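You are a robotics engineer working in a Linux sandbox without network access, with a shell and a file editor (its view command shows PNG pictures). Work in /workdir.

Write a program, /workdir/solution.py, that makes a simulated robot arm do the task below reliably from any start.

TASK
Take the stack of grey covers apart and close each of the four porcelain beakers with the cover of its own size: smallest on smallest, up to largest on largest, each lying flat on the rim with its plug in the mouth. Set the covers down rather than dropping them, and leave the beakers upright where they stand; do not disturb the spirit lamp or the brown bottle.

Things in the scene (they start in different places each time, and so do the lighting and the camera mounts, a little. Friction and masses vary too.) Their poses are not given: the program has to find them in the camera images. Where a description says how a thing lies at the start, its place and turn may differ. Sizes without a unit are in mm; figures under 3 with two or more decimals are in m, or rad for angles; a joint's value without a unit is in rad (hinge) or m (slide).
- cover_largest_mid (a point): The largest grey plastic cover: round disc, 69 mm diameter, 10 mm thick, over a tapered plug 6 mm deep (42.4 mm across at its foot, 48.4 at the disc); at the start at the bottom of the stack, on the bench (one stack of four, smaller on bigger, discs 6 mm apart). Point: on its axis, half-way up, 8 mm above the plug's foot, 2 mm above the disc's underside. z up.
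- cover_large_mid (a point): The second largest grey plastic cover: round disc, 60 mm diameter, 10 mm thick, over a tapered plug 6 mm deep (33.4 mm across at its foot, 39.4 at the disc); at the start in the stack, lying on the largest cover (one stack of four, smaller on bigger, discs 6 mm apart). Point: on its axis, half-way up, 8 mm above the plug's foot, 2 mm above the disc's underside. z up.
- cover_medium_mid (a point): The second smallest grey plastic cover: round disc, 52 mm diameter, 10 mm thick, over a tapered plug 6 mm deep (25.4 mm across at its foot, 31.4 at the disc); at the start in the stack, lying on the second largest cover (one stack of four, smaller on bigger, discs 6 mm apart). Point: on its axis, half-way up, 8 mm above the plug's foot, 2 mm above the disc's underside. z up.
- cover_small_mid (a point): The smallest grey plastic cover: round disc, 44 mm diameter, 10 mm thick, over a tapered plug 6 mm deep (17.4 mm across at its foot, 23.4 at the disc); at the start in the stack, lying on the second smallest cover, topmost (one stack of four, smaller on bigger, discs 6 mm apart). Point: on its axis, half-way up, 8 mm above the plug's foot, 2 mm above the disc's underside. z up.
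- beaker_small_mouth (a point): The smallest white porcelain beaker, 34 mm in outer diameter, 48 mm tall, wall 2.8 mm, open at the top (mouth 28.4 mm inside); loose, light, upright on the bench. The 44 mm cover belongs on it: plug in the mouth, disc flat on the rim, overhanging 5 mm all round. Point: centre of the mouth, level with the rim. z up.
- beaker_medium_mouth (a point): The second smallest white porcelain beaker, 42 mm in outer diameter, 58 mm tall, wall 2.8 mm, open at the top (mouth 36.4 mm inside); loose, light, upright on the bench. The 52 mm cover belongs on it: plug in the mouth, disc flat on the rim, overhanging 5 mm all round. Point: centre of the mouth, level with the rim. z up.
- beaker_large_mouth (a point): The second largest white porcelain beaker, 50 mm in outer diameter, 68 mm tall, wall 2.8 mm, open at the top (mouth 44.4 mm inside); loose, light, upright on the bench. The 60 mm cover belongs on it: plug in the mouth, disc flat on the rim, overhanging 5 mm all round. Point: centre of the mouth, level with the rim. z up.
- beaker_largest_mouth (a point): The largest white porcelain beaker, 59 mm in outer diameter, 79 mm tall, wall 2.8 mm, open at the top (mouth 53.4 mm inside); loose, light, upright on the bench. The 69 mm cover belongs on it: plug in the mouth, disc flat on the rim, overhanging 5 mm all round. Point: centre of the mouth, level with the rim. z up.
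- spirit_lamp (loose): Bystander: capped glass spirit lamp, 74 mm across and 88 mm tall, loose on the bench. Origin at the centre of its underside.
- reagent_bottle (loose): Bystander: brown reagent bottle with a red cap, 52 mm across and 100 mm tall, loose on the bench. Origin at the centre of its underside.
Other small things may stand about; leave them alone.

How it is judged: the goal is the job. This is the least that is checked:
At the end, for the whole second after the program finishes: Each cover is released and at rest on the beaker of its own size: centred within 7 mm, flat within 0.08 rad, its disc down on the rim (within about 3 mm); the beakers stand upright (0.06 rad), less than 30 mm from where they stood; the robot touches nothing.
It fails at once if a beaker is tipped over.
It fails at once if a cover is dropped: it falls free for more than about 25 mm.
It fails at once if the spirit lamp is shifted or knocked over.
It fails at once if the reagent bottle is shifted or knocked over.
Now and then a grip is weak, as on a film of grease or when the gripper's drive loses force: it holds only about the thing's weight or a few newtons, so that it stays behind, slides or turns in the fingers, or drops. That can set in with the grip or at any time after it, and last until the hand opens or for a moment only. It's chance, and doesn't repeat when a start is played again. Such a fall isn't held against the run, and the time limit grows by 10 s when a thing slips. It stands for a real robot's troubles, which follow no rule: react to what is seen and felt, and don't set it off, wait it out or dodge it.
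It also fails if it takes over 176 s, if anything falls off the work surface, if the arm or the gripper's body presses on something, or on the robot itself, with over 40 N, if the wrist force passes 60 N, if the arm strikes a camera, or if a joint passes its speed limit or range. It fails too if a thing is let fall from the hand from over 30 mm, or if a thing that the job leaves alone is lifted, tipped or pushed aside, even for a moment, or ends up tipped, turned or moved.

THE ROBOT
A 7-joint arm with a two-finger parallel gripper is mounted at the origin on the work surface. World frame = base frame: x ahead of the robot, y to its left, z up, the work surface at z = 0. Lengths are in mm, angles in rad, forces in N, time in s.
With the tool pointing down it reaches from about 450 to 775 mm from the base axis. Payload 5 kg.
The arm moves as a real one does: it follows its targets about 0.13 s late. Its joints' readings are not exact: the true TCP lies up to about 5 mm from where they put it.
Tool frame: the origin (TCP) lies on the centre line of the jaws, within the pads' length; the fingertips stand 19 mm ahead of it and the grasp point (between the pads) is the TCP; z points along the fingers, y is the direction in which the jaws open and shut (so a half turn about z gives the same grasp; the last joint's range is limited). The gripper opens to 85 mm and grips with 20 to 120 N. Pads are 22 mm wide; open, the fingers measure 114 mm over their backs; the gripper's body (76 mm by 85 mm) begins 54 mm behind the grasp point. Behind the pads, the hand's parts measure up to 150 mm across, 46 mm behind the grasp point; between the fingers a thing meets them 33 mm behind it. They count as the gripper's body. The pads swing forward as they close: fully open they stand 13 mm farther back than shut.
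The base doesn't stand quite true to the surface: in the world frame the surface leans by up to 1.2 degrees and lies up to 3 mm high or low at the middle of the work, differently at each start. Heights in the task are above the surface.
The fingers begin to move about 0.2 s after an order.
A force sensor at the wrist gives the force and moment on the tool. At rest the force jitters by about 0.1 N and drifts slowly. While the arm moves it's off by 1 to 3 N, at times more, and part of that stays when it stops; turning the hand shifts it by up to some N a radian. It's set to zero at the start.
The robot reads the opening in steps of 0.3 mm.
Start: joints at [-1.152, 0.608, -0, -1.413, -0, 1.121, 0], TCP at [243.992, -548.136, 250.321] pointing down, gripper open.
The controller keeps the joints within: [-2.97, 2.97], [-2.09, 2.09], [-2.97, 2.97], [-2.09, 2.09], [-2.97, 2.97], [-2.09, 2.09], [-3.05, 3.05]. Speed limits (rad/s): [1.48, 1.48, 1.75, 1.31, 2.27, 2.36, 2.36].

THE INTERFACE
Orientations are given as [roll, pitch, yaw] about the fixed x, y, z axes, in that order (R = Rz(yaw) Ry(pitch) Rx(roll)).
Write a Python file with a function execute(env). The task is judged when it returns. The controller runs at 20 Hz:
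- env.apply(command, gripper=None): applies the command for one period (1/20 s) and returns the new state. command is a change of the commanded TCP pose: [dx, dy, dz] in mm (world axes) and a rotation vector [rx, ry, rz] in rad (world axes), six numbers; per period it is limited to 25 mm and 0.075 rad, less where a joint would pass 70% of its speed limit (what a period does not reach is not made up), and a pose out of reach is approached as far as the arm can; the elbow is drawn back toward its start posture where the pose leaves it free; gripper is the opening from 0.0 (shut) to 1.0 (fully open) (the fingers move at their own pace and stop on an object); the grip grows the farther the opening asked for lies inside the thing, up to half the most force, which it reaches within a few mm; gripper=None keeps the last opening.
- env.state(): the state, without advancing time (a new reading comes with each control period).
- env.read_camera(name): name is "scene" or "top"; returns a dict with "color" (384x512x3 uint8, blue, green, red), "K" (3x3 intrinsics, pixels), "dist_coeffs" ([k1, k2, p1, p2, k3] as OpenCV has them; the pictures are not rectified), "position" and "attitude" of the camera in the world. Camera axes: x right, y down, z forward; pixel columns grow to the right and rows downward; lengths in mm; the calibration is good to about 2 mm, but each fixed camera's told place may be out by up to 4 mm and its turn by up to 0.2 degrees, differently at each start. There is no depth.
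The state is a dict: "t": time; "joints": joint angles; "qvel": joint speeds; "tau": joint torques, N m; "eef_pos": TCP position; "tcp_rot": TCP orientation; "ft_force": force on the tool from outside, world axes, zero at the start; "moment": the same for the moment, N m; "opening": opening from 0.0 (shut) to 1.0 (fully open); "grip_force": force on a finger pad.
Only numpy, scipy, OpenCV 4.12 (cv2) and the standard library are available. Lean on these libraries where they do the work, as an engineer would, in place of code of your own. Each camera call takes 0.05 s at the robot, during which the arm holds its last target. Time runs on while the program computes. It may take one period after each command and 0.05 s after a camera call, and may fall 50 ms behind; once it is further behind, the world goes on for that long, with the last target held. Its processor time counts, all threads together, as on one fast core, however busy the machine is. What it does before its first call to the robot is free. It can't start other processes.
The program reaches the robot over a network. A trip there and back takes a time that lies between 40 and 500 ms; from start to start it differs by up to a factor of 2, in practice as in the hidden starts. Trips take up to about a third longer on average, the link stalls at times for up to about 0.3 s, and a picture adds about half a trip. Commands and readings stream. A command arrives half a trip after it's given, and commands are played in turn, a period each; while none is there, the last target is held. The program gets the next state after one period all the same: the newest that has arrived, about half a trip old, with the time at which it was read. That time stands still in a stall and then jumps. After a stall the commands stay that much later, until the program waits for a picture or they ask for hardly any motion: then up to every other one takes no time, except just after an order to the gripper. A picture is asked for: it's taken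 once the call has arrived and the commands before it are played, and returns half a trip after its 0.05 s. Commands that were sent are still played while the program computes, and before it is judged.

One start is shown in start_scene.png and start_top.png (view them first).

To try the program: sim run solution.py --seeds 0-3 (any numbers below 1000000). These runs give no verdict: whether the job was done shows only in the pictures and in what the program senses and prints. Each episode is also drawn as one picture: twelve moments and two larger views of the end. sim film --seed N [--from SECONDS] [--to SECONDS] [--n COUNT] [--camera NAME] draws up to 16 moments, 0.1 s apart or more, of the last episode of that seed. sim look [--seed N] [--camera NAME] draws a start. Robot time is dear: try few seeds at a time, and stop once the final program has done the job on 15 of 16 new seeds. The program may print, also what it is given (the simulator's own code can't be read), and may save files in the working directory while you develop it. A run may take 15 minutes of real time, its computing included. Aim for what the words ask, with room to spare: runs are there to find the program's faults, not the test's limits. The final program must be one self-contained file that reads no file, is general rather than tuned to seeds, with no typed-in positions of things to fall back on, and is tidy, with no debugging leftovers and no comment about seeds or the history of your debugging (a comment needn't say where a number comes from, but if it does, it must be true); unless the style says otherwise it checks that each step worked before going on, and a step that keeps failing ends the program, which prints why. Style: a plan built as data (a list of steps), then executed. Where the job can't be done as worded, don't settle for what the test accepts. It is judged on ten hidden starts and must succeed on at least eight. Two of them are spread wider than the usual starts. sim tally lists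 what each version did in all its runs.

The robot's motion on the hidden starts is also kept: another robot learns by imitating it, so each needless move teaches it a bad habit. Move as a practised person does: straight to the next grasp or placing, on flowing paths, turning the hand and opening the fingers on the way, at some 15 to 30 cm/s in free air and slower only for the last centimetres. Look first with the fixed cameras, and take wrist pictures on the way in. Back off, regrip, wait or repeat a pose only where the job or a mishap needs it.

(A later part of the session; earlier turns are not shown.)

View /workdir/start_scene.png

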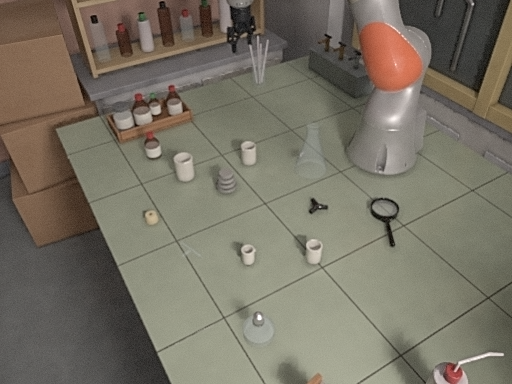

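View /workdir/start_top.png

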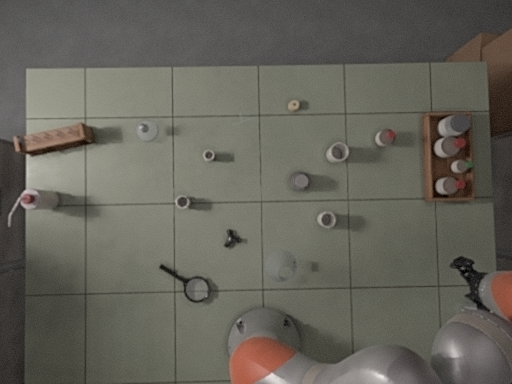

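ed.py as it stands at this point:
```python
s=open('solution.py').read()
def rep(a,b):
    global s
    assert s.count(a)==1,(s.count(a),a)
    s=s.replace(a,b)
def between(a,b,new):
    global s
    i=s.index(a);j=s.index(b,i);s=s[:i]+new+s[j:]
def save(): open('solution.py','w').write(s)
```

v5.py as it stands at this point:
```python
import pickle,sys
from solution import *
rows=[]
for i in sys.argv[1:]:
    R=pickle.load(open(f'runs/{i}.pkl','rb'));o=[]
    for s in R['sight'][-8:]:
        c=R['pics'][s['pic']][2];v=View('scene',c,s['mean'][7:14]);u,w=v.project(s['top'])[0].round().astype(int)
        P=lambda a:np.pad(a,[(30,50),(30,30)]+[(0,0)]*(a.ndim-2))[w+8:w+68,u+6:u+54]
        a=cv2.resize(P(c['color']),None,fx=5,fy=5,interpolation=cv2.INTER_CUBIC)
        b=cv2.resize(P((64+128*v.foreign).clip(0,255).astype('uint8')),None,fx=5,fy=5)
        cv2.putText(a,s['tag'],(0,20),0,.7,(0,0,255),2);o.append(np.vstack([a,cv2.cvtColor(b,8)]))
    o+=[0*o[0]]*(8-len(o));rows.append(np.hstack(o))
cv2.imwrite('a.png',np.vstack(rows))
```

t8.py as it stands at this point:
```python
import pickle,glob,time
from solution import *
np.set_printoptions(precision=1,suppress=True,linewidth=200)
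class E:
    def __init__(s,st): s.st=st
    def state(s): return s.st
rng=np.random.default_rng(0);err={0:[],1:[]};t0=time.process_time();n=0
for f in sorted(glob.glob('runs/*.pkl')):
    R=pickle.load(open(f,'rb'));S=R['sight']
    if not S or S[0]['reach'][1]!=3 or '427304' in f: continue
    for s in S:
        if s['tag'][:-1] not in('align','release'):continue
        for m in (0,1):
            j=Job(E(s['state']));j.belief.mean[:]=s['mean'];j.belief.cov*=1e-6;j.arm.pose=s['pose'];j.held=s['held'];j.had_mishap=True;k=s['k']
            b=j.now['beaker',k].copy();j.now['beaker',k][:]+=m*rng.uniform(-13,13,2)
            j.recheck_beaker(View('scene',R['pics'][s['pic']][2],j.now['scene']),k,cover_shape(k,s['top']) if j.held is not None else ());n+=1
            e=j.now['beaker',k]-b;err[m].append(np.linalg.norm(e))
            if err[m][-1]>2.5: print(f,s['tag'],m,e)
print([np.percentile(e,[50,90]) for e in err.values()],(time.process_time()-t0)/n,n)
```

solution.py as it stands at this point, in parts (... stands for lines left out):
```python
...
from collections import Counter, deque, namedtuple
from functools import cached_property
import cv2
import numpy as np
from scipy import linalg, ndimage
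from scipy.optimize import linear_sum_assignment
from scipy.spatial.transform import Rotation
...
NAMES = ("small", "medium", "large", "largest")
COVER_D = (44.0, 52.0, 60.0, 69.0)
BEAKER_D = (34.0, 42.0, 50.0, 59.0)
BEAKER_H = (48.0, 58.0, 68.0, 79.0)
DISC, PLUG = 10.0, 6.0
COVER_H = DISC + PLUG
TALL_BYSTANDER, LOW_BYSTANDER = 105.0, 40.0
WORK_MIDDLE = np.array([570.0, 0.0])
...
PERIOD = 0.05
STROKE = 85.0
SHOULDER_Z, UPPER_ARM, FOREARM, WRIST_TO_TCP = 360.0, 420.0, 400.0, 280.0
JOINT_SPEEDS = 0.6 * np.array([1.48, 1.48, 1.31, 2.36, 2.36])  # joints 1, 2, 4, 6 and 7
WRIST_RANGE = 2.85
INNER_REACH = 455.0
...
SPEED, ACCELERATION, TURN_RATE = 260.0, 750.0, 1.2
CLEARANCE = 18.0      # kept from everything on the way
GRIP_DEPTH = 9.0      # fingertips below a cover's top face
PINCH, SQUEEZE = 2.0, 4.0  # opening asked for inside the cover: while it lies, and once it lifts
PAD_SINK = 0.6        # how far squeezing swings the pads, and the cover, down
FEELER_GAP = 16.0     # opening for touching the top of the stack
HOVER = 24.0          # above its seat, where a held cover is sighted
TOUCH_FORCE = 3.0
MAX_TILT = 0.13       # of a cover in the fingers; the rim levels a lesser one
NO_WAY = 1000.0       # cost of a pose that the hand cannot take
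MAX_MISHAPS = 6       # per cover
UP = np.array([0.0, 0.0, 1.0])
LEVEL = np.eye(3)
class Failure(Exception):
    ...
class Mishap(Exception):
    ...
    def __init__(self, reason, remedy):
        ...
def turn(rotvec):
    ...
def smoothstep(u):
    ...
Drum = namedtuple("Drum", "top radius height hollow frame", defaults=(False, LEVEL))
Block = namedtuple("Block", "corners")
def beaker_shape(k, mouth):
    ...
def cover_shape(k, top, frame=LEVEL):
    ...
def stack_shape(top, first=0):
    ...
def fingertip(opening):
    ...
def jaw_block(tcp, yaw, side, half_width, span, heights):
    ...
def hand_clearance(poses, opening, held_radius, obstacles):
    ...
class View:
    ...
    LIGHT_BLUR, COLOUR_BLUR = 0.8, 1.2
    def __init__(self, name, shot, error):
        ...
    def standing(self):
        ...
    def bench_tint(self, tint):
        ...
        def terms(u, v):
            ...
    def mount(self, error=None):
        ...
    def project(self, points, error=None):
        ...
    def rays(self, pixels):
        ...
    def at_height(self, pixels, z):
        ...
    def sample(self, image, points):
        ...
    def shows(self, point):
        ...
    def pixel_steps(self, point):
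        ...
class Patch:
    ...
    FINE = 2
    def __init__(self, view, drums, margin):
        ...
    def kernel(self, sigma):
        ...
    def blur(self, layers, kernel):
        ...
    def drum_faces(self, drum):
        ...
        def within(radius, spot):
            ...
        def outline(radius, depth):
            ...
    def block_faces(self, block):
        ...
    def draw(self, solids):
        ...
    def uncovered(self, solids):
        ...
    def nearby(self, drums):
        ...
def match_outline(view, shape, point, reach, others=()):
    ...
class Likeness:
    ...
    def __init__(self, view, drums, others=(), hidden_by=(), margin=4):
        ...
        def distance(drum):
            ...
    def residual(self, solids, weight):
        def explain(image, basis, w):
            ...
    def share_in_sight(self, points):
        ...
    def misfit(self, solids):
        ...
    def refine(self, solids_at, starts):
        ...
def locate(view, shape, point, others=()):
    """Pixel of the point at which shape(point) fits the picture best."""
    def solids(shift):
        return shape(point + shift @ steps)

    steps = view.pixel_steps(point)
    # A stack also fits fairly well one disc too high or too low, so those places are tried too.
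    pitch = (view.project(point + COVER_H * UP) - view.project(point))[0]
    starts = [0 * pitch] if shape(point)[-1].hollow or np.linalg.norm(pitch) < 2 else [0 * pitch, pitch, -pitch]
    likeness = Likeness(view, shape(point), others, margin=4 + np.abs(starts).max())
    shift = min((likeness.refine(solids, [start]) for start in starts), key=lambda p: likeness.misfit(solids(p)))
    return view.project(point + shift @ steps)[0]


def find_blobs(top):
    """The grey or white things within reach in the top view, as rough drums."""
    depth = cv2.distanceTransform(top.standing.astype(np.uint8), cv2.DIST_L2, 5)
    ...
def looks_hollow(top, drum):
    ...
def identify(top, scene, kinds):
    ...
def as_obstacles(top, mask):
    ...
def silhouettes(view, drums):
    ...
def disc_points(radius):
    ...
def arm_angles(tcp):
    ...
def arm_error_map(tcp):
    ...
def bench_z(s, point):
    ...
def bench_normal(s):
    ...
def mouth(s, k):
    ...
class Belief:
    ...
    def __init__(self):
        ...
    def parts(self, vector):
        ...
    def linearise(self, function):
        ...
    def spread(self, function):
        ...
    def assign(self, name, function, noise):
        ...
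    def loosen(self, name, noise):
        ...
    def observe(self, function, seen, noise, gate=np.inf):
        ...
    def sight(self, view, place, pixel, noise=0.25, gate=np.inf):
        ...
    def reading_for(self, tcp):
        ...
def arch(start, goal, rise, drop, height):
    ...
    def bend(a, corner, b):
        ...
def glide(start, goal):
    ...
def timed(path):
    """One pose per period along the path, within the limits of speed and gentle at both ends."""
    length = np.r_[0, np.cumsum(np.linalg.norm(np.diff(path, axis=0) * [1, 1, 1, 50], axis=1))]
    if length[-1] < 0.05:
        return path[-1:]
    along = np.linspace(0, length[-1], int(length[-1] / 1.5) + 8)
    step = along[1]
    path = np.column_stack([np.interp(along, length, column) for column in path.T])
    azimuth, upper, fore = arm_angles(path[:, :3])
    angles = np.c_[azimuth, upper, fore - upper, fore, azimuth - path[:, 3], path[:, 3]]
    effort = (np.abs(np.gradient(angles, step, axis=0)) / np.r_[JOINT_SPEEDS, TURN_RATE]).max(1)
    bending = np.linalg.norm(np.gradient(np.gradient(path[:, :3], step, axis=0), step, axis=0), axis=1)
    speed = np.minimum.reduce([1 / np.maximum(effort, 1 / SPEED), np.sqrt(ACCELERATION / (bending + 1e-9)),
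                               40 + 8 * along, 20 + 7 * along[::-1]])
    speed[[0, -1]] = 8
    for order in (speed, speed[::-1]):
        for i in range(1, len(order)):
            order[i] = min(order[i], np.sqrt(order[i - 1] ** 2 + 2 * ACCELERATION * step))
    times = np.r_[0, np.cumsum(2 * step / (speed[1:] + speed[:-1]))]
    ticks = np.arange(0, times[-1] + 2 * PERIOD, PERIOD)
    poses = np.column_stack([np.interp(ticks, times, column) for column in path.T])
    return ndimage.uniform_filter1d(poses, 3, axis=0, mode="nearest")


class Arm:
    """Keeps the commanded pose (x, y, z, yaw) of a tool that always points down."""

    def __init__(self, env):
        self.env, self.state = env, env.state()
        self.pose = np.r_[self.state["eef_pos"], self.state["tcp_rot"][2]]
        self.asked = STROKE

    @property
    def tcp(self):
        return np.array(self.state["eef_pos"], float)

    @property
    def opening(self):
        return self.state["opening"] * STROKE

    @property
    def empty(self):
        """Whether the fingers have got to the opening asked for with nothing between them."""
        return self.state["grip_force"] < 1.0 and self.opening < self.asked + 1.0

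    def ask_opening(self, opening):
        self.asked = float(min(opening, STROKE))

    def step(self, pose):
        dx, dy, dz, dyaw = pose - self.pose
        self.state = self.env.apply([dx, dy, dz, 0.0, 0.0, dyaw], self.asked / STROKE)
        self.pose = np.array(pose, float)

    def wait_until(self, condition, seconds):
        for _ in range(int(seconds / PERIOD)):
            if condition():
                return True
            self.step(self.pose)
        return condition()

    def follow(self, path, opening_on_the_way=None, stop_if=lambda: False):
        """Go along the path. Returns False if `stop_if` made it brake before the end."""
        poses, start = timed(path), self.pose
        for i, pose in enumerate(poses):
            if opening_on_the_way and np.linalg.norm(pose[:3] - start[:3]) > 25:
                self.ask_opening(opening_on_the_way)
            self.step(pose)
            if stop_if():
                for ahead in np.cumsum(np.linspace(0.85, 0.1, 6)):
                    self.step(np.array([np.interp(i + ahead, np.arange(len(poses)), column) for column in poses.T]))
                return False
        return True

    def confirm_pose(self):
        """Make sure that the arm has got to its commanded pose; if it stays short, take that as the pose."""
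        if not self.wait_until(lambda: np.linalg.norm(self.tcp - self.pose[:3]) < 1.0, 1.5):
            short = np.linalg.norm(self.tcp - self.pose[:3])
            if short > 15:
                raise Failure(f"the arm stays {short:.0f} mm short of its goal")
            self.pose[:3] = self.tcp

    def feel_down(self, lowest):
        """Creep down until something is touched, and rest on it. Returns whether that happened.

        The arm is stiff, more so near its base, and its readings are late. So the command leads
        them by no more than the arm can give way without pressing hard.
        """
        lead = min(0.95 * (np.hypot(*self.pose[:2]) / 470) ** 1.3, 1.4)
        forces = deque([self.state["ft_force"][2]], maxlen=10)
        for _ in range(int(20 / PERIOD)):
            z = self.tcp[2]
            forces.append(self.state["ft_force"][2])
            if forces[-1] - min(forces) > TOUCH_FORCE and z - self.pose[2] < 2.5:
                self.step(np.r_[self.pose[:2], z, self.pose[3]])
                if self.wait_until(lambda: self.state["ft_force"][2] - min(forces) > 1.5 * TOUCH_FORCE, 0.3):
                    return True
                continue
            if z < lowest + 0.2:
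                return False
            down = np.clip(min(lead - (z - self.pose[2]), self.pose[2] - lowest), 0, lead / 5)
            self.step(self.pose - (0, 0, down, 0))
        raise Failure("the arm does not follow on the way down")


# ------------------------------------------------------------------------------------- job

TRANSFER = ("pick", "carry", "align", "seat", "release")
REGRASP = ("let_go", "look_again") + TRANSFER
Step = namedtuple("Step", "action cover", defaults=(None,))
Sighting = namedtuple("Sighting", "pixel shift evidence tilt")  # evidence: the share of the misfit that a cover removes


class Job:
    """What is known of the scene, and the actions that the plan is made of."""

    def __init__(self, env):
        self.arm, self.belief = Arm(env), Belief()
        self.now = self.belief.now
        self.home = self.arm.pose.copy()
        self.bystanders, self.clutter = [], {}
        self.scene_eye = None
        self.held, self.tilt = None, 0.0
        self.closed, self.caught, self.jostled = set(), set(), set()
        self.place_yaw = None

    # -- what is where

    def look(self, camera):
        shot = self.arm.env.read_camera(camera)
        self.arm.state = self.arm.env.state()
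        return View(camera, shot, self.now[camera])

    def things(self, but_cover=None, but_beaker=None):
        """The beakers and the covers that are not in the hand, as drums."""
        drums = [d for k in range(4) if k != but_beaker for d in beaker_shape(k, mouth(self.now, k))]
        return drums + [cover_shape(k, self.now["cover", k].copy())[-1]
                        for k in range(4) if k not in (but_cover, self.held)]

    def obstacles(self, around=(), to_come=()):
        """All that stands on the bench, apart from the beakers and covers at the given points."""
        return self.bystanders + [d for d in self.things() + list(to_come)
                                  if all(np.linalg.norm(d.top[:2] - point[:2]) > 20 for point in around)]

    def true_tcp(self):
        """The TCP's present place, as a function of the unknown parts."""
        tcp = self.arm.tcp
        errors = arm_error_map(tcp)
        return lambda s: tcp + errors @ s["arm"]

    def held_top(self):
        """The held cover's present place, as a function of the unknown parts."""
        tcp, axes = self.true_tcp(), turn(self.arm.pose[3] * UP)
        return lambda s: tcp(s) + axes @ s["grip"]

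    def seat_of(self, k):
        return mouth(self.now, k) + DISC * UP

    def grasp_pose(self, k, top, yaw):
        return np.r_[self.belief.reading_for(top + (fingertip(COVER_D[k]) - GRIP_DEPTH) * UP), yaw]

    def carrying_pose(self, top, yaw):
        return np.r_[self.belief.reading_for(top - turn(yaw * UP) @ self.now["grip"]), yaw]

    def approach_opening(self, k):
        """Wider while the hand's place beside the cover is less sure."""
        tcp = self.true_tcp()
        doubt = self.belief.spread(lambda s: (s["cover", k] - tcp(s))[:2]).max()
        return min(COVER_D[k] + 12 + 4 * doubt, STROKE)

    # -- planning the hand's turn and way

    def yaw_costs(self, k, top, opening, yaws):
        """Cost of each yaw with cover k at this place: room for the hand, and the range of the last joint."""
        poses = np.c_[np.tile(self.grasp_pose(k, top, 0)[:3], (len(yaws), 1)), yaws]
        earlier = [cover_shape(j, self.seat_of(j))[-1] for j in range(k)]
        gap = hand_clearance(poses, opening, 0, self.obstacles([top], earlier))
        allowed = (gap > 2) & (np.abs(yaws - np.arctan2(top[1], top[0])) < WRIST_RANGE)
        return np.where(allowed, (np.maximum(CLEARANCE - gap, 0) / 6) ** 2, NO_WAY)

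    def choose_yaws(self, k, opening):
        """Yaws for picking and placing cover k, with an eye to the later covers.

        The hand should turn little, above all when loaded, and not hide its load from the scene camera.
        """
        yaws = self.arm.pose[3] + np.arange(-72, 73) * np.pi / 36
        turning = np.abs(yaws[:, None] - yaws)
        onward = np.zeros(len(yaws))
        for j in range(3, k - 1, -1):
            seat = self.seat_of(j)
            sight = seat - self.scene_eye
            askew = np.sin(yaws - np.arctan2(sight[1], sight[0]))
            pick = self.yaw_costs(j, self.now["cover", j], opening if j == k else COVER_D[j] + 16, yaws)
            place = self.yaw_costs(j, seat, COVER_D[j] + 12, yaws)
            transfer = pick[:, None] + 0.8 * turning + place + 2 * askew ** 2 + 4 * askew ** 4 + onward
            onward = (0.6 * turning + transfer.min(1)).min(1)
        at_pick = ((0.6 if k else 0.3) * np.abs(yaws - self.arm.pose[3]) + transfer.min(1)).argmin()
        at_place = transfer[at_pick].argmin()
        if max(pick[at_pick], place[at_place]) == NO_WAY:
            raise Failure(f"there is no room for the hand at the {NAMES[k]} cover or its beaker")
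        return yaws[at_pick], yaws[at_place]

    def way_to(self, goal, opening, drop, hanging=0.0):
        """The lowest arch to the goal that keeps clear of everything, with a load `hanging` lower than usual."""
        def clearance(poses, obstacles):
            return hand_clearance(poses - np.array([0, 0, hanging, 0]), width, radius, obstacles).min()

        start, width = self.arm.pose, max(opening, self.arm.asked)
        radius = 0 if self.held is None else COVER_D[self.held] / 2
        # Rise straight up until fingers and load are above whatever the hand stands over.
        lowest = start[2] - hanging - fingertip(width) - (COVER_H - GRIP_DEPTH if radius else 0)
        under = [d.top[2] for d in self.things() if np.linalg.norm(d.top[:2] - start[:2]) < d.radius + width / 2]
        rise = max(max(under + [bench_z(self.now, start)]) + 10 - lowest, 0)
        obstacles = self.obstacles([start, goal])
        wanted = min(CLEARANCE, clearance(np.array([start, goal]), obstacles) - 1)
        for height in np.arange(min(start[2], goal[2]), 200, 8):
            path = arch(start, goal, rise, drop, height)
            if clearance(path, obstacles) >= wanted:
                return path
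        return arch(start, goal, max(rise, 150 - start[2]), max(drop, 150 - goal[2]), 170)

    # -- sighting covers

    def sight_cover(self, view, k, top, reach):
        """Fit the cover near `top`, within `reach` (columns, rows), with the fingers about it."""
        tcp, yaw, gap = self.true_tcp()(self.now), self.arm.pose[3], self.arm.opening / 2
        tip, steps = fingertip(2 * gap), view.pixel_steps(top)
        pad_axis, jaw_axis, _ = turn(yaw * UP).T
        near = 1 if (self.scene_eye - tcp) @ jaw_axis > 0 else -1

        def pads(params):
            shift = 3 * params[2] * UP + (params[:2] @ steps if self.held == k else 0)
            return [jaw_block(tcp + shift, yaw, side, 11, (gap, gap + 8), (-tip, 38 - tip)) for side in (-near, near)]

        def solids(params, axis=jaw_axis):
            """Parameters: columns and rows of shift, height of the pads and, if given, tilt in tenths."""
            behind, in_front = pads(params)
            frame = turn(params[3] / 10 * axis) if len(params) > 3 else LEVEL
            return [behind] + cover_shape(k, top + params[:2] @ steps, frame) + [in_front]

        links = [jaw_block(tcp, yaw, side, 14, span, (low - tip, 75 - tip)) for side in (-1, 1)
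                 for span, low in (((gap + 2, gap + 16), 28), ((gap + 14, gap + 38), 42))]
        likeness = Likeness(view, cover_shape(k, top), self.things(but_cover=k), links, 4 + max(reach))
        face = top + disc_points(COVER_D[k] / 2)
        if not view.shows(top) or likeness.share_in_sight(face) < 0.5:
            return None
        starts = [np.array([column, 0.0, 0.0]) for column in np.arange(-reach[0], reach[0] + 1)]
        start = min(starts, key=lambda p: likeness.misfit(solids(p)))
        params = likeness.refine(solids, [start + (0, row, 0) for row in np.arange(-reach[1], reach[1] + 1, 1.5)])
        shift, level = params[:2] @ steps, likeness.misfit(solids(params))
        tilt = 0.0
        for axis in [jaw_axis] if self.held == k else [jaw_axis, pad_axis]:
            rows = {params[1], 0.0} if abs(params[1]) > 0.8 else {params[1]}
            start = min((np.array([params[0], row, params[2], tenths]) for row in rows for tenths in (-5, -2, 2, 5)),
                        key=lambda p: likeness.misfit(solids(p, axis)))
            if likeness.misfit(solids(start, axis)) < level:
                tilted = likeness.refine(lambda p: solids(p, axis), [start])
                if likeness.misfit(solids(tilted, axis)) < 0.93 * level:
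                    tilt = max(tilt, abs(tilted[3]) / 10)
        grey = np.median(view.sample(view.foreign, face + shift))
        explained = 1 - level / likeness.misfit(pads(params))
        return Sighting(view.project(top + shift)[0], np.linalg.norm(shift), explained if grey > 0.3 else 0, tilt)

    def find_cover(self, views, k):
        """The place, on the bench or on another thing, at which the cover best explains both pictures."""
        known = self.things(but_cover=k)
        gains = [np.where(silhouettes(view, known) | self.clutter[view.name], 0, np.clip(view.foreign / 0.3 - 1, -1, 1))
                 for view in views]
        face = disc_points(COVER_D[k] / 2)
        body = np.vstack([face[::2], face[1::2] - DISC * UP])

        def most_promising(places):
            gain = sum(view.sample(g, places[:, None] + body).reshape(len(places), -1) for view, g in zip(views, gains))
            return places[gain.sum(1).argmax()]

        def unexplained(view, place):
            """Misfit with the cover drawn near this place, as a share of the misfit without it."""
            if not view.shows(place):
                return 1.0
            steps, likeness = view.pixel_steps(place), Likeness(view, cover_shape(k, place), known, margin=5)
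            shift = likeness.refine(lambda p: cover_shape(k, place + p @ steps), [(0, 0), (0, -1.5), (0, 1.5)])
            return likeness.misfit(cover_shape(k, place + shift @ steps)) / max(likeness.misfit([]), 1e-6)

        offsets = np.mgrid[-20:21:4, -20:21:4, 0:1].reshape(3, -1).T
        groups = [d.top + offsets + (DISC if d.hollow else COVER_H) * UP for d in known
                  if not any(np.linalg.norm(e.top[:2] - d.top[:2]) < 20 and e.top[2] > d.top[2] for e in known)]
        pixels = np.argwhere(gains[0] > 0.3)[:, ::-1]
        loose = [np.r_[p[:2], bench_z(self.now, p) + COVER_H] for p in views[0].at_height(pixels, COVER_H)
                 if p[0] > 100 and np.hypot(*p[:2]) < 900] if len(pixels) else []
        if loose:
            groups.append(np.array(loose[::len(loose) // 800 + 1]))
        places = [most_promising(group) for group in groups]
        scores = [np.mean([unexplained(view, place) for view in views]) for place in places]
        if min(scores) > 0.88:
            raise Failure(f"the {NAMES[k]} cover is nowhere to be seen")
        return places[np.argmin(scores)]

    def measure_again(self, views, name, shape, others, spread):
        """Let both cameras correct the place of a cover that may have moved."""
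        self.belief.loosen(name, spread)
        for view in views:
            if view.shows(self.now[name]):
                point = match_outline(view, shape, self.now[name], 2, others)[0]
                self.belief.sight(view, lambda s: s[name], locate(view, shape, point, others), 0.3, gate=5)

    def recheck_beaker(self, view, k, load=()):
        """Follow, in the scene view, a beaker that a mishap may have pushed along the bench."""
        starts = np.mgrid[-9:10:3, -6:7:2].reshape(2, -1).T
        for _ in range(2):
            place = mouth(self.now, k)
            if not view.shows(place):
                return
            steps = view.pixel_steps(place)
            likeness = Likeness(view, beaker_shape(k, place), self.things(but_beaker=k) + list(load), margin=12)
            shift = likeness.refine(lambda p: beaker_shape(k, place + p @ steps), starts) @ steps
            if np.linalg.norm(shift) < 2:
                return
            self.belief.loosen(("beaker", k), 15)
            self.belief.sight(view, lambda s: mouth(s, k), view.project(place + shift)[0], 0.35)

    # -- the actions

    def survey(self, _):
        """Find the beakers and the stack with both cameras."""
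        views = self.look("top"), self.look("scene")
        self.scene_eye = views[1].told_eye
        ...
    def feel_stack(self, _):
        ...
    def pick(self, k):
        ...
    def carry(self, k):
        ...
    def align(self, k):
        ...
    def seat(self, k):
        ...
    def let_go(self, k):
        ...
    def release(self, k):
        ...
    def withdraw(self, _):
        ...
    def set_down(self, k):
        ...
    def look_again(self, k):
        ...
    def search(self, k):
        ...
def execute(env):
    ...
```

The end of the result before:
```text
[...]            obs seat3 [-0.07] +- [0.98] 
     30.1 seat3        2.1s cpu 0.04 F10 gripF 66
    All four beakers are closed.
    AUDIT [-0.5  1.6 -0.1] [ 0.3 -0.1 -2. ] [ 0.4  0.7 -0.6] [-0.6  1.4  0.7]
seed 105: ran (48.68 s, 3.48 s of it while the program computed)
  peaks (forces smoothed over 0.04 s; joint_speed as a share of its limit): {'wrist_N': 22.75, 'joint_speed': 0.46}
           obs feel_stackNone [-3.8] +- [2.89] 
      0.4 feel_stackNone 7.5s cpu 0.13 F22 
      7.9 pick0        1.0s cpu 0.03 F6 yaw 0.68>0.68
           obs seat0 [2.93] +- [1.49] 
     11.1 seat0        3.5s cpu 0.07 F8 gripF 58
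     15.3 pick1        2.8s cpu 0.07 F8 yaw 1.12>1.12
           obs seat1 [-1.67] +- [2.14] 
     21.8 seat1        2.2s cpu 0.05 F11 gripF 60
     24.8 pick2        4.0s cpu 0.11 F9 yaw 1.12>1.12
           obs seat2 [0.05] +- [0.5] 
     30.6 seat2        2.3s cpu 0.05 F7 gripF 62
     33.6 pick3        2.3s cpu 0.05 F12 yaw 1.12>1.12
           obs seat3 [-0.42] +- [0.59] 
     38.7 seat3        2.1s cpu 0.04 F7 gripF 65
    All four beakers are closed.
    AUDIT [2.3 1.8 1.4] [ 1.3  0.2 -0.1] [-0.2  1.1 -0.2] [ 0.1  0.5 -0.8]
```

```bash
cd /workdir; grep -E "^seed.*ran|saved|see " o.txt | head -42; for i in $(grep saved o.txt | awk '{print $2}' | sed -n '1p;3p;4p'); do echo -n "$i "; done > ids; sed -i "s/R\['sight'\]\[-8:\]/R['sight'][:8]/" v5.py; python3 v5.py $(cat ids); python3 - <<'E'
import pickle,numpy as np
np.set_printoptions(precision=1,suppress=True,linewidth=200)
for f in open('ids').read().split()[:2]:
  R=pickle.load(open(f'runs/{f}.pkl','rb'))
  for T in ('carry0','carry1','carry2','seat2','carry3','seat3'):
    print(f,T,[(round(s['opening']*85,1),round(s['grip_force']))+((round(float(s['ft_force'][2]),1),) if T[0]=='s' else ()) for tag,c,g,s in [l for l in R['log'] if l[0]==T][::6]])
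E
```

View /workdir/a.png

```text
seed 100: ran (49.51 s, 3.7 s of it while the program computed)
           see align0 shift 0.6 evidence 0.57 tilt 0.00
           see release0 shift 0.7 evidence 0.50 tilt 0.00
           see align1 shift 2.9 evidence 0.63 tilt 0.00
           see release1 shift 1.3 evidence 0.49 tilt 0.00
           see align2 shift 1.3 evidence 0.54 tilt 0.00
           see release2 shift 1.4 evidence 0.28 tilt 0.00
           see align3 shift 0.0 evidence 0.46 tilt 0.00
           see release3 shift 1.2 evidence 0.24 tilt 0.00
    saved 454766
seed 101: ran (45.46 s, 4.02 s of it while the program computed)
           see align0 shift 3.0 evidence 0.54 tilt 0.00
           see release0 shift 1.7 evidence 0.44 tilt 0.00
           see align1 shift 3.2 evidence 0.38 tilt 0.00
           see release1 shift 0.9 evidence 0.26 tilt 0.00
           see align2 shift 0.1 evidence 0.52 tilt 0.00
           see release2 shift 0.6 evidence 0.31 tilt 0.00
           see align3 shift 0.9 evidence 0.53 tilt 0.00
           see release3 shift 0.8 evidence 0.31 tilt 0.00
    saved 401089
seed 102: ran (51.99 s, 3.98 s of it while the program computed)
           see align0 shift 8.5 evidence 0.46 tilt 0.31
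           see look_again0 shift 1.3 evidence 0.55 tilt 0.00
           see align0 shift 3.3 evidence 0.53 tilt 0.00
           see release0 shift 2.0 evidence 0.30 tilt 0.00
           see align1 shift 2.9 evidence 0.51 tilt 0.00
           see release1 shift 1.1 evidence 0.39 tilt 0.00
           see align2 shift 2.3 evidence 0.52 tilt 0.00
           see release2 shift 0.6 evidence 0.34 tilt 0.00
           see align3 shift 1.3 evidence 0.48 tilt 0.00
           see release3 shift 0.6 evidence 0.30 tilt 0.00
    saved 420253
seed 103: ran (52.14 s, 4.31 s of it while the program computed)
           see align0 shift 4.6 evidence 0.47 tilt 0.00
           see release0 shift 0.9 evidence 0.33 tilt 0.00
           see align1 shift 3.2 evidence 0.57 tilt 0.00
           see release1 shift 0.5 evidence 0.42 tilt 0.00
           see align2 shift 2.0 evidence 0.51 tilt 0.00
           see release2 shift 0.2 evidence 0.42 tilt 0.00
           see align3 shift 2.5 evidence 0.55 tilt 0.00
           see release3 shift 1.0 evidence 0.32 tilt 0.00
    saved 420300
454766 carry0 [(42.6, 23), (41.4, 51), (41.1, 53), (41.1, 53), (41.1, 53), (41.1, 53)]
454766 carry1 [(50.5, 24), (50.5, 24), (49.1, 56), (49.1, 56), (49.1, 56), (49.1, 56), (49.1, 56), (49.1, 56), (49.1, 56), (49.1, 56), (49.1, 56)]
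454766 carry2 [(58.5, 25), (57.1, 60), (58.2, 30), (58.2, 28), (58.2, 28)]
454766 seat2 [(58.2, 28, 0.2), (58.2, 28, 0.4), (58.2, 28, -0.3), (58.2, 28, 0.4), (58.2, 28, -0.1), (58.2, 28, -0.3), (58.2, 28, -0.7), (58.2, 28, 1.9), (58.5, 28, -0.4), (58.5, 28, -0.2), (58.5, 28, 2.9), (58.5, 28, -0.3), (58.5, 27, 3.4), (58.5, 27, -0.0), (58.5, 27, 3.0), (58.5, 27, -0.3)]
454766 carry3 [(67.4, 26), (65.9, 63), (67.4, 23), (67.4, 23), (67.4, 23), (67.4, 23), (67.4, 23)]
454766 seat3 [(67.4, 23, -0.2), (67.4, 23, 0.5), (67.4, 23, -0.7), (67.4, 23, -0.1), (67.4, 23, -0.1), (67.4, 23, 0.2), (67.4, 23, -0.4), (67.4, 23, 1.5), (67.7, 23, -0.7), (67.7, 23, -0.2), (67.7, 23, 2.2), (67.7, 23, -0.1), (67.7, 23, 0.1), (67.7, 23, -0.1), (67.7, 23, -0.2)]
420253 carry0 [(42.6, 24), (41.1, 57), (41.1, 57), (41.1, 57), (43.8, 1), (40.8, 42), (40.8, 42), (40.8, 42), (40.8, 42), (42.6, 25), (41.1, 60), (41.1, 60), (41.1, 60)]
420253 carry1 [(50.5, 25), (51.1, 13), (51.1, 12), (51.1, 12), (51.1, 12), (51.1, 12), (51.1, 12)]
420253 carry2 [(58.5, 25), (57.1, 62), (57.1, 62), (57.1, 62), (57.1, 62), (57.1, 62), (57.1, 62)]
420253 seat2 [(57.1, 62, -0.6), (57.1, 62, -0.0), (57.1, 62, -1.0), (57.1, 62, -0.5), (57.1, 62, -0.2), (57.1, 62, 4.3)]
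420253 carry3 [(67.4, 26), (66.2, 65), (65.9, 65), (65.9, 65), (65.9, 65)]
420253 seat3 [(65.9, 65, -0.6), (65.9, 65, -0.1), (65.9, 65, -1.4), (65.9, 65, -0.5), (65.9, 65, -0.4), (65.9, 65, -0.5), (65.9, 65, 4.3)]
```

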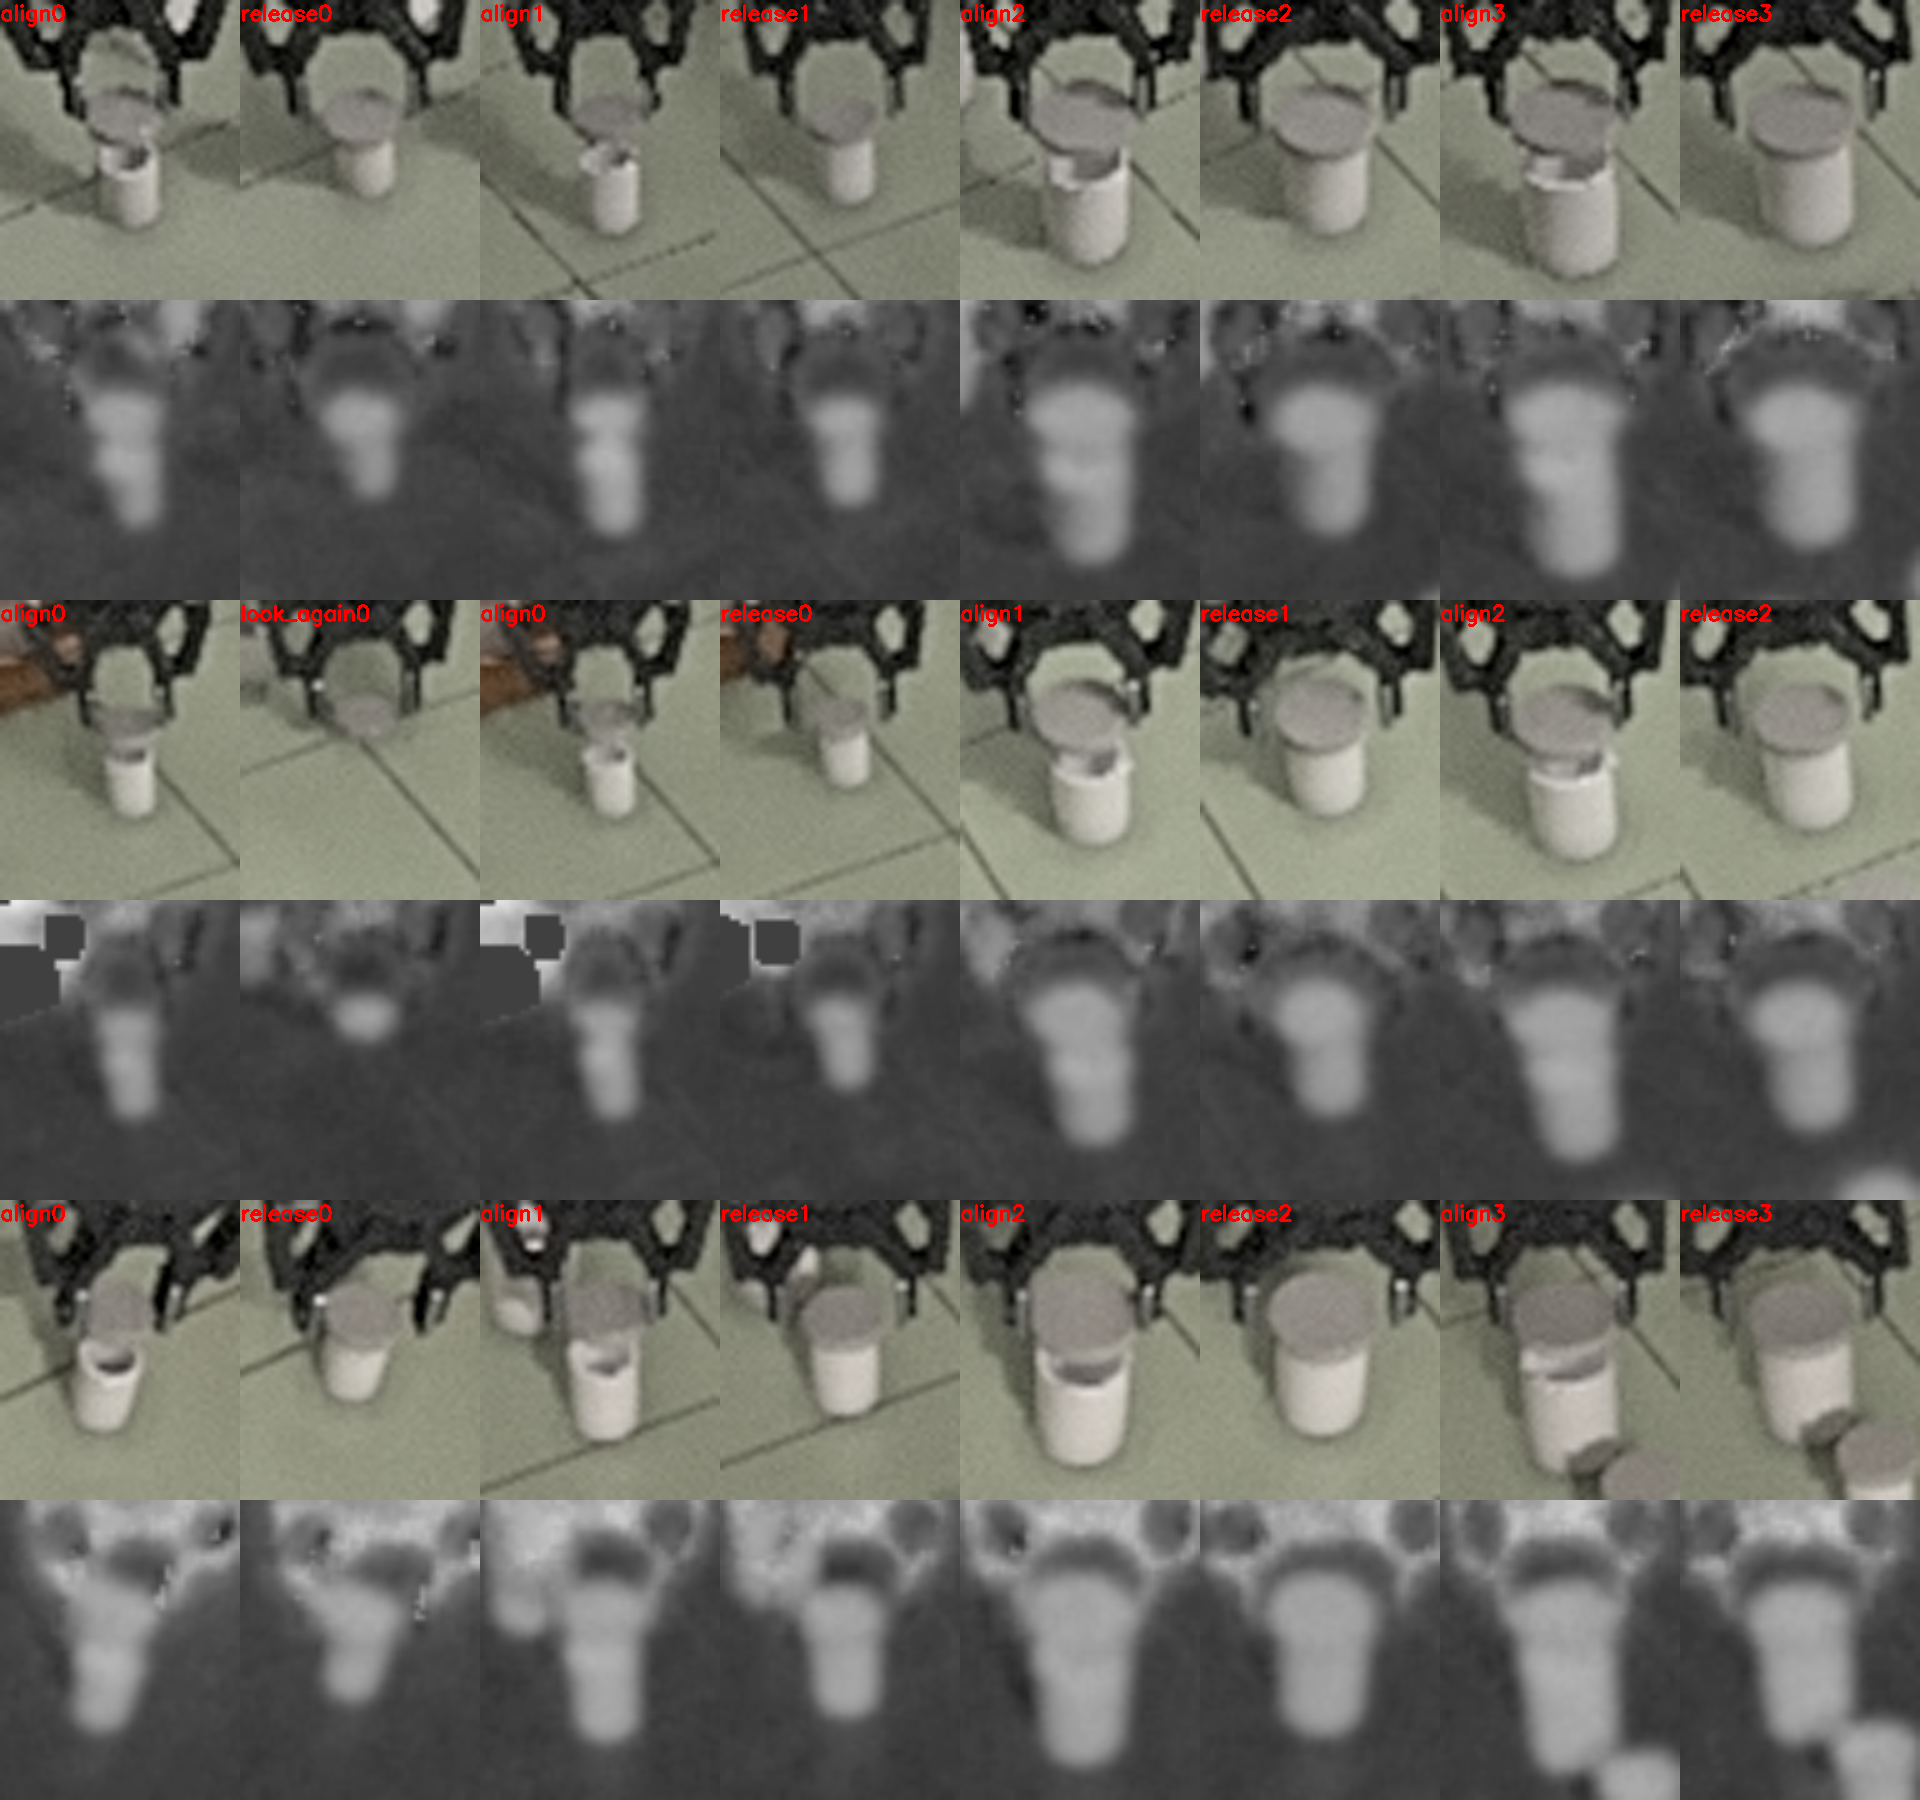

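```bash
cd /workdir; python3 - <<'E'
from ed import *
rep('''                if self.wait_until(lambda: self.state["ft_force"][2] - min(forces) > 1.5 * TOUCH_FORCE, 0.3):
''','''                # A real touch goes on growing, or fades as the arm yields; an offset of the sensor stays.
                if self.wait_until(lambda: abs(self.state["ft_force"][2] - forces[-1]) > TOUCH_FORCE / 2, 0.7):
''')
rep("                continue\n            if z < lowest","                forces = deque([self.state[\"ft_force\"][2]], maxlen=10)\n                continue\n            if z < lowest")
between("        starts = np.mgrid[-9","    # -- the actions",'''        def solids(shift):
            return beaker_shape(k, place + shift @ steps)

        place = mouth(self.now, k)
        if not view.shows(place):
            return
        steps = view.pixel_steps(place)
        likeness = Likeness(view, beaker_shape(k, place), self.things(but_beaker=k) + list(load), margin=12)
        shift = likeness.refine(solids, np.mgrid[-9:10:3, -6:7:2].reshape(2, -1).T)
        shift = likeness.refine(solids, shift + np.mgrid[-1:2, -1:2].reshape(2, -1).T)
        if np.linalg.norm(shift @ steps) > 2 and likeness.misfit(solids(shift)) < 0.88 * likeness.misfit(solids(0 * shift)):
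            self.belief.loosen(("beaker", k), 15)
            self.belief.sight(view, lambda s: mouth(s, k), view.project(place + shift @ steps)[0], 0.35)

''')
save()
t=open('t8.py').read()
t=t.replace("    for s in S:\n","    if R['pics'][-1][0]=='surveyaudit' and len(S)>=8: S=S+[dict(S[-1],k=k,pic=-1,held=None) for k in range(4)]\n    for s in S:\n").replace("print(f,s['tag'],m,e)","print(f,s['tag'],s['pic'],k,m,e)")
open('t8.py','w').write(t)
E
OPENBLAS_NUM_THREADS=1 python3 t8.py; python3 - <<'E'
import pickle
from solution import *
R=pickle.load(open('runs/420300.pkl','rb'));s=R['sight'][-1];o=[]
for tag,n,c,st in R['pics'][:2]+R['pics'][-2:]:
    v=View(n,c,s['mean'][7:14] if n=='scene' else s['mean'][:7]);u,w=v.project(s['top'])[0].round().astype(int)
    o.append(cv2.resize(c['color'][w-30:w+50,u-35:u+35],None,fx=6,fy=6,interpolation=cv2.INTER_CUBIC))
cv2.imwrite('a.png',np.hstack(o))
E
```

View /workdir/a.png

```text
runs/398553.pkl release0 3 0 1 [2.8 6. ]
runs/398553.pkl release1 5 1 1 [ 6.  -8.4]
runs/398553.pkl align2 6 2 1 [-5.2 -2. ]
runs/398553.pkl release2 7 2 1 [4.4 3.8]
runs/398553.pkl release3 9 3 1 [ 4.9 -2.9]
runs/398553.pkl release3 -1 0 1 [ 0.7 -4.9]
runs/398553.pkl release3 -1 2 1 [ 2.5 -4.2]
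runs/401089.pkl release0 3 0 1 [-4.3 -9.1]
runs/401089.pkl release1 5 1 1 [-10.6   2.1]
runs/401089.pkl release2 7 2 1 [ 3.4 11.1]
runs/401089.pkl release3 9 3 1 [11.7 -1. ]
runs/401089.pkl release3 -1 0 1 [0.8 7.4]
runs/401089.pkl release3 -1 2 1 [2.6 1. ]
runs/407490.pkl release0 3 0 1 [ 7.8 11. ]
runs/407490.pkl release1 5 1 1 [  3.  -12.3]
runs/407490.pkl align2 6 2 1 [6.7 0.3]
runs/407490.pkl release3 9 3 1 [2.5 1.8]
runs/412853.pkl align0 5 0 1 [2.2 1.4]
runs/412853.pkl release0 6 0 1 [-5.5 -2.3]
runs/412853.pkl release1 9 1 1 [ 9.1 -9.2]
runs/412853.pkl release2 12 2 1 [-5.9  5.3]
runs/412853.pkl release3 -1 1 1 [1.  2.5]
runs/412853.pkl release3 -1 2 1 [ 1.9 -1.8]
runs/416709.pkl release0 3 0 1 [-8.   0.7]
runs/416709.pkl align3 8 3 1 [-8.4 -2.9]
runs/416709.pkl release3 9 3 1 [-10.7  -2.7]
runs/420253.pkl align0 2 0 1 [0.1 2.6]
runs/420253.pkl release0 5 0 1 [-0.1 -8.7]
runs/420253.pkl release1 7 1 1 [-10.6   2. ]
runs/420253.pkl release2 9 2 1 [ 7.8 -0.5]
runs/420253.pkl release3 11 3 1 [-3.1 -4.5]
runs/420300.pkl release0 3 0 1 [ 8.3 12.5]
runs/420300.pkl release1 5 1 1 [2.3 2.1]
runs/420300.pkl release2 7 2 1 [ -2.8 -11.1]
runs/420300.pkl align3 8 3 1 [-2.   2.2]
runs/420300.pkl release3 9 3 1 [4.8 8.4]
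runs/420300.pkl release3 -1 1 1 [2.  2.2]
runs/420300.pkl release3 -1 3 0 [ -8.6 -20.7]
runs/420300.pkl release3 -1 3 1 [ -7.2 -18.2]
runs/423537.pkl release2 7 2 1 [-7.2  1.5]
runs/423537.pkl release3 9 3 1 [-6.6  1.9]
runs/428689.pkl release0 3 0 1 [-9.4 -4.9]
runs/428689.pkl align1 4 1 1 [-4.1 -6.8]
runs/428689.pkl release1 5 1 1 [-0.6 -6.3]
runs/428689.pkl release2 7 2 1 [-1.2 -2.7]
runs/428689.pkl align3 8 3 1 [3.7 5.9]
runs/429440.pkl release0 3 0 1 [-2.8 -0.9]
runs/429440.pkl release1 5 1 1 [ 8.4 -8.3]
runs/429440.pkl align2 6 2 1 [-1.9 -2.7]
runs/429440.pkl release2 7 2 1 [-10.5 -12.9]
runs/429440.pkl release3 9 3 1 [11.9  5.6]
runs/429440.pkl release3 -1 0 1 [27.7 16. ]
runs/429440.pkl release3 -1 1 1 [ 3.4 -3.7]
runs/429440.pkl release3 -1 3 1 [4.5 6.8]
runs/431385.pkl align0 2 0 1 [-2.2  3. ]
runs/431385.pkl release0 3 0 1 [6.1 0.5]
runs/431385.pkl release2 7 2 1 [5.5 8.9]
runs/431385.pkl align3 8 3 1 [2.  1.6]
runs/431385.pkl release3 9 3 1 [-8.7  9.8]
runs/436143.pkl release0 3 0 1 [-8.  -9.9]
runs/436143.pkl align2 6 2 1 [-5.4 -5.8]
runs/436143.pkl release2 7 2 1 [ 0.7 -3.8]
runs/436143.pkl align3 8 3 1 [ 1.5 -2.9]
runs/436143.pkl release3 9 3 1 [-4.2 -5.1]
runs/442417.pkl release0 3 0 1 [-1.9  8.9]
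runs/442417.pkl align2 6 2 1 [2.7 0.4]
runs/442417.pkl align3 8 3 1 [ 0.  -8.2]
runs/442417.pkl release3 9 3 1 [ -9.3 -12.6]
runs/442417.pkl release3 -1 1 1 [13.   7.2]
runs/454766.pkl release0 3 0 1 [-5.7  6. ]
runs/454766.pkl align1 4 1 1 [-1.4 -2.4]
runs/454766.pkl release1 5 1 1 [ 3.9 -6.1]
runs/454766.pkl align2 6 2 1 [4.5 1.8]
runs/454766.pkl release2 7 2 1 [-8.6 -9.1]
runs/454766.pkl release3 9 3 1 [-3.3 -0.7]
runs/454766.pkl release3 -1 0 1 [-7.2 -5.7]
runs/454766.pkl release3 -1 1 1 [-3.   2.9]
runs/454766.pkl release3 -1 2 1 [-10.8   2.1]
runs/459503.pkl release0 3 0 1 [ 6.6 -0.4]
runs/459503.pkl release1 5 1 1 [4.6 4.1]
runs/459503.pkl align2 6 2 1 [-10.    4.4]
runs/459503.pkl release2 7 2 1 [-2.1 -3.2]
runs/459503.pkl align3 8 3 1 [ 3.2 -3.2]
runs/459503.pkl release3 9 3 1 [-9.3  6.5]
runs/459503.pkl release3 -1 2 1 [-2.   1.6]
runs/464002.pkl release0 6 0 1 [ 8.  -1.3]
runs/464002.pkl align3 18 3 0 [15.3 -4.3]
runs/464002.pkl align3 18 3 1 [15.3 -4.9]
runs/464002.pkl release3 19 3 0 [14.5 -4.9]
runs/464002.pkl release3 19 3 1 [13.9 -4.4]
runs/464002.pkl release3 -1 0 1 [ 7.3 -0.6]
runs/464002.pkl release3 -1 3 0 [16.3 -4.7]
runs/464002.pkl release3 -1 3 1 [17.1 -4.4]
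runs/471182.pkl align0 2 0 1 [2.  7.7]
runs/471182.pkl release0 3 0 1 [ 5.9 -0.6]
runs/471182.pkl align1 4 1 1 [6.2 9.4]
runs/471182.pkl release1 5 1 1 [-9.  -7.1]
runs/471182.pkl release3 -1 1 1 [1.3 3. ]
runs/471182.pkl release3 -1 3 1 [-5.9 -3. ]
[array([0., 0.]), array([ 2.6, 11.6])] 0.4163654951629834 362
```

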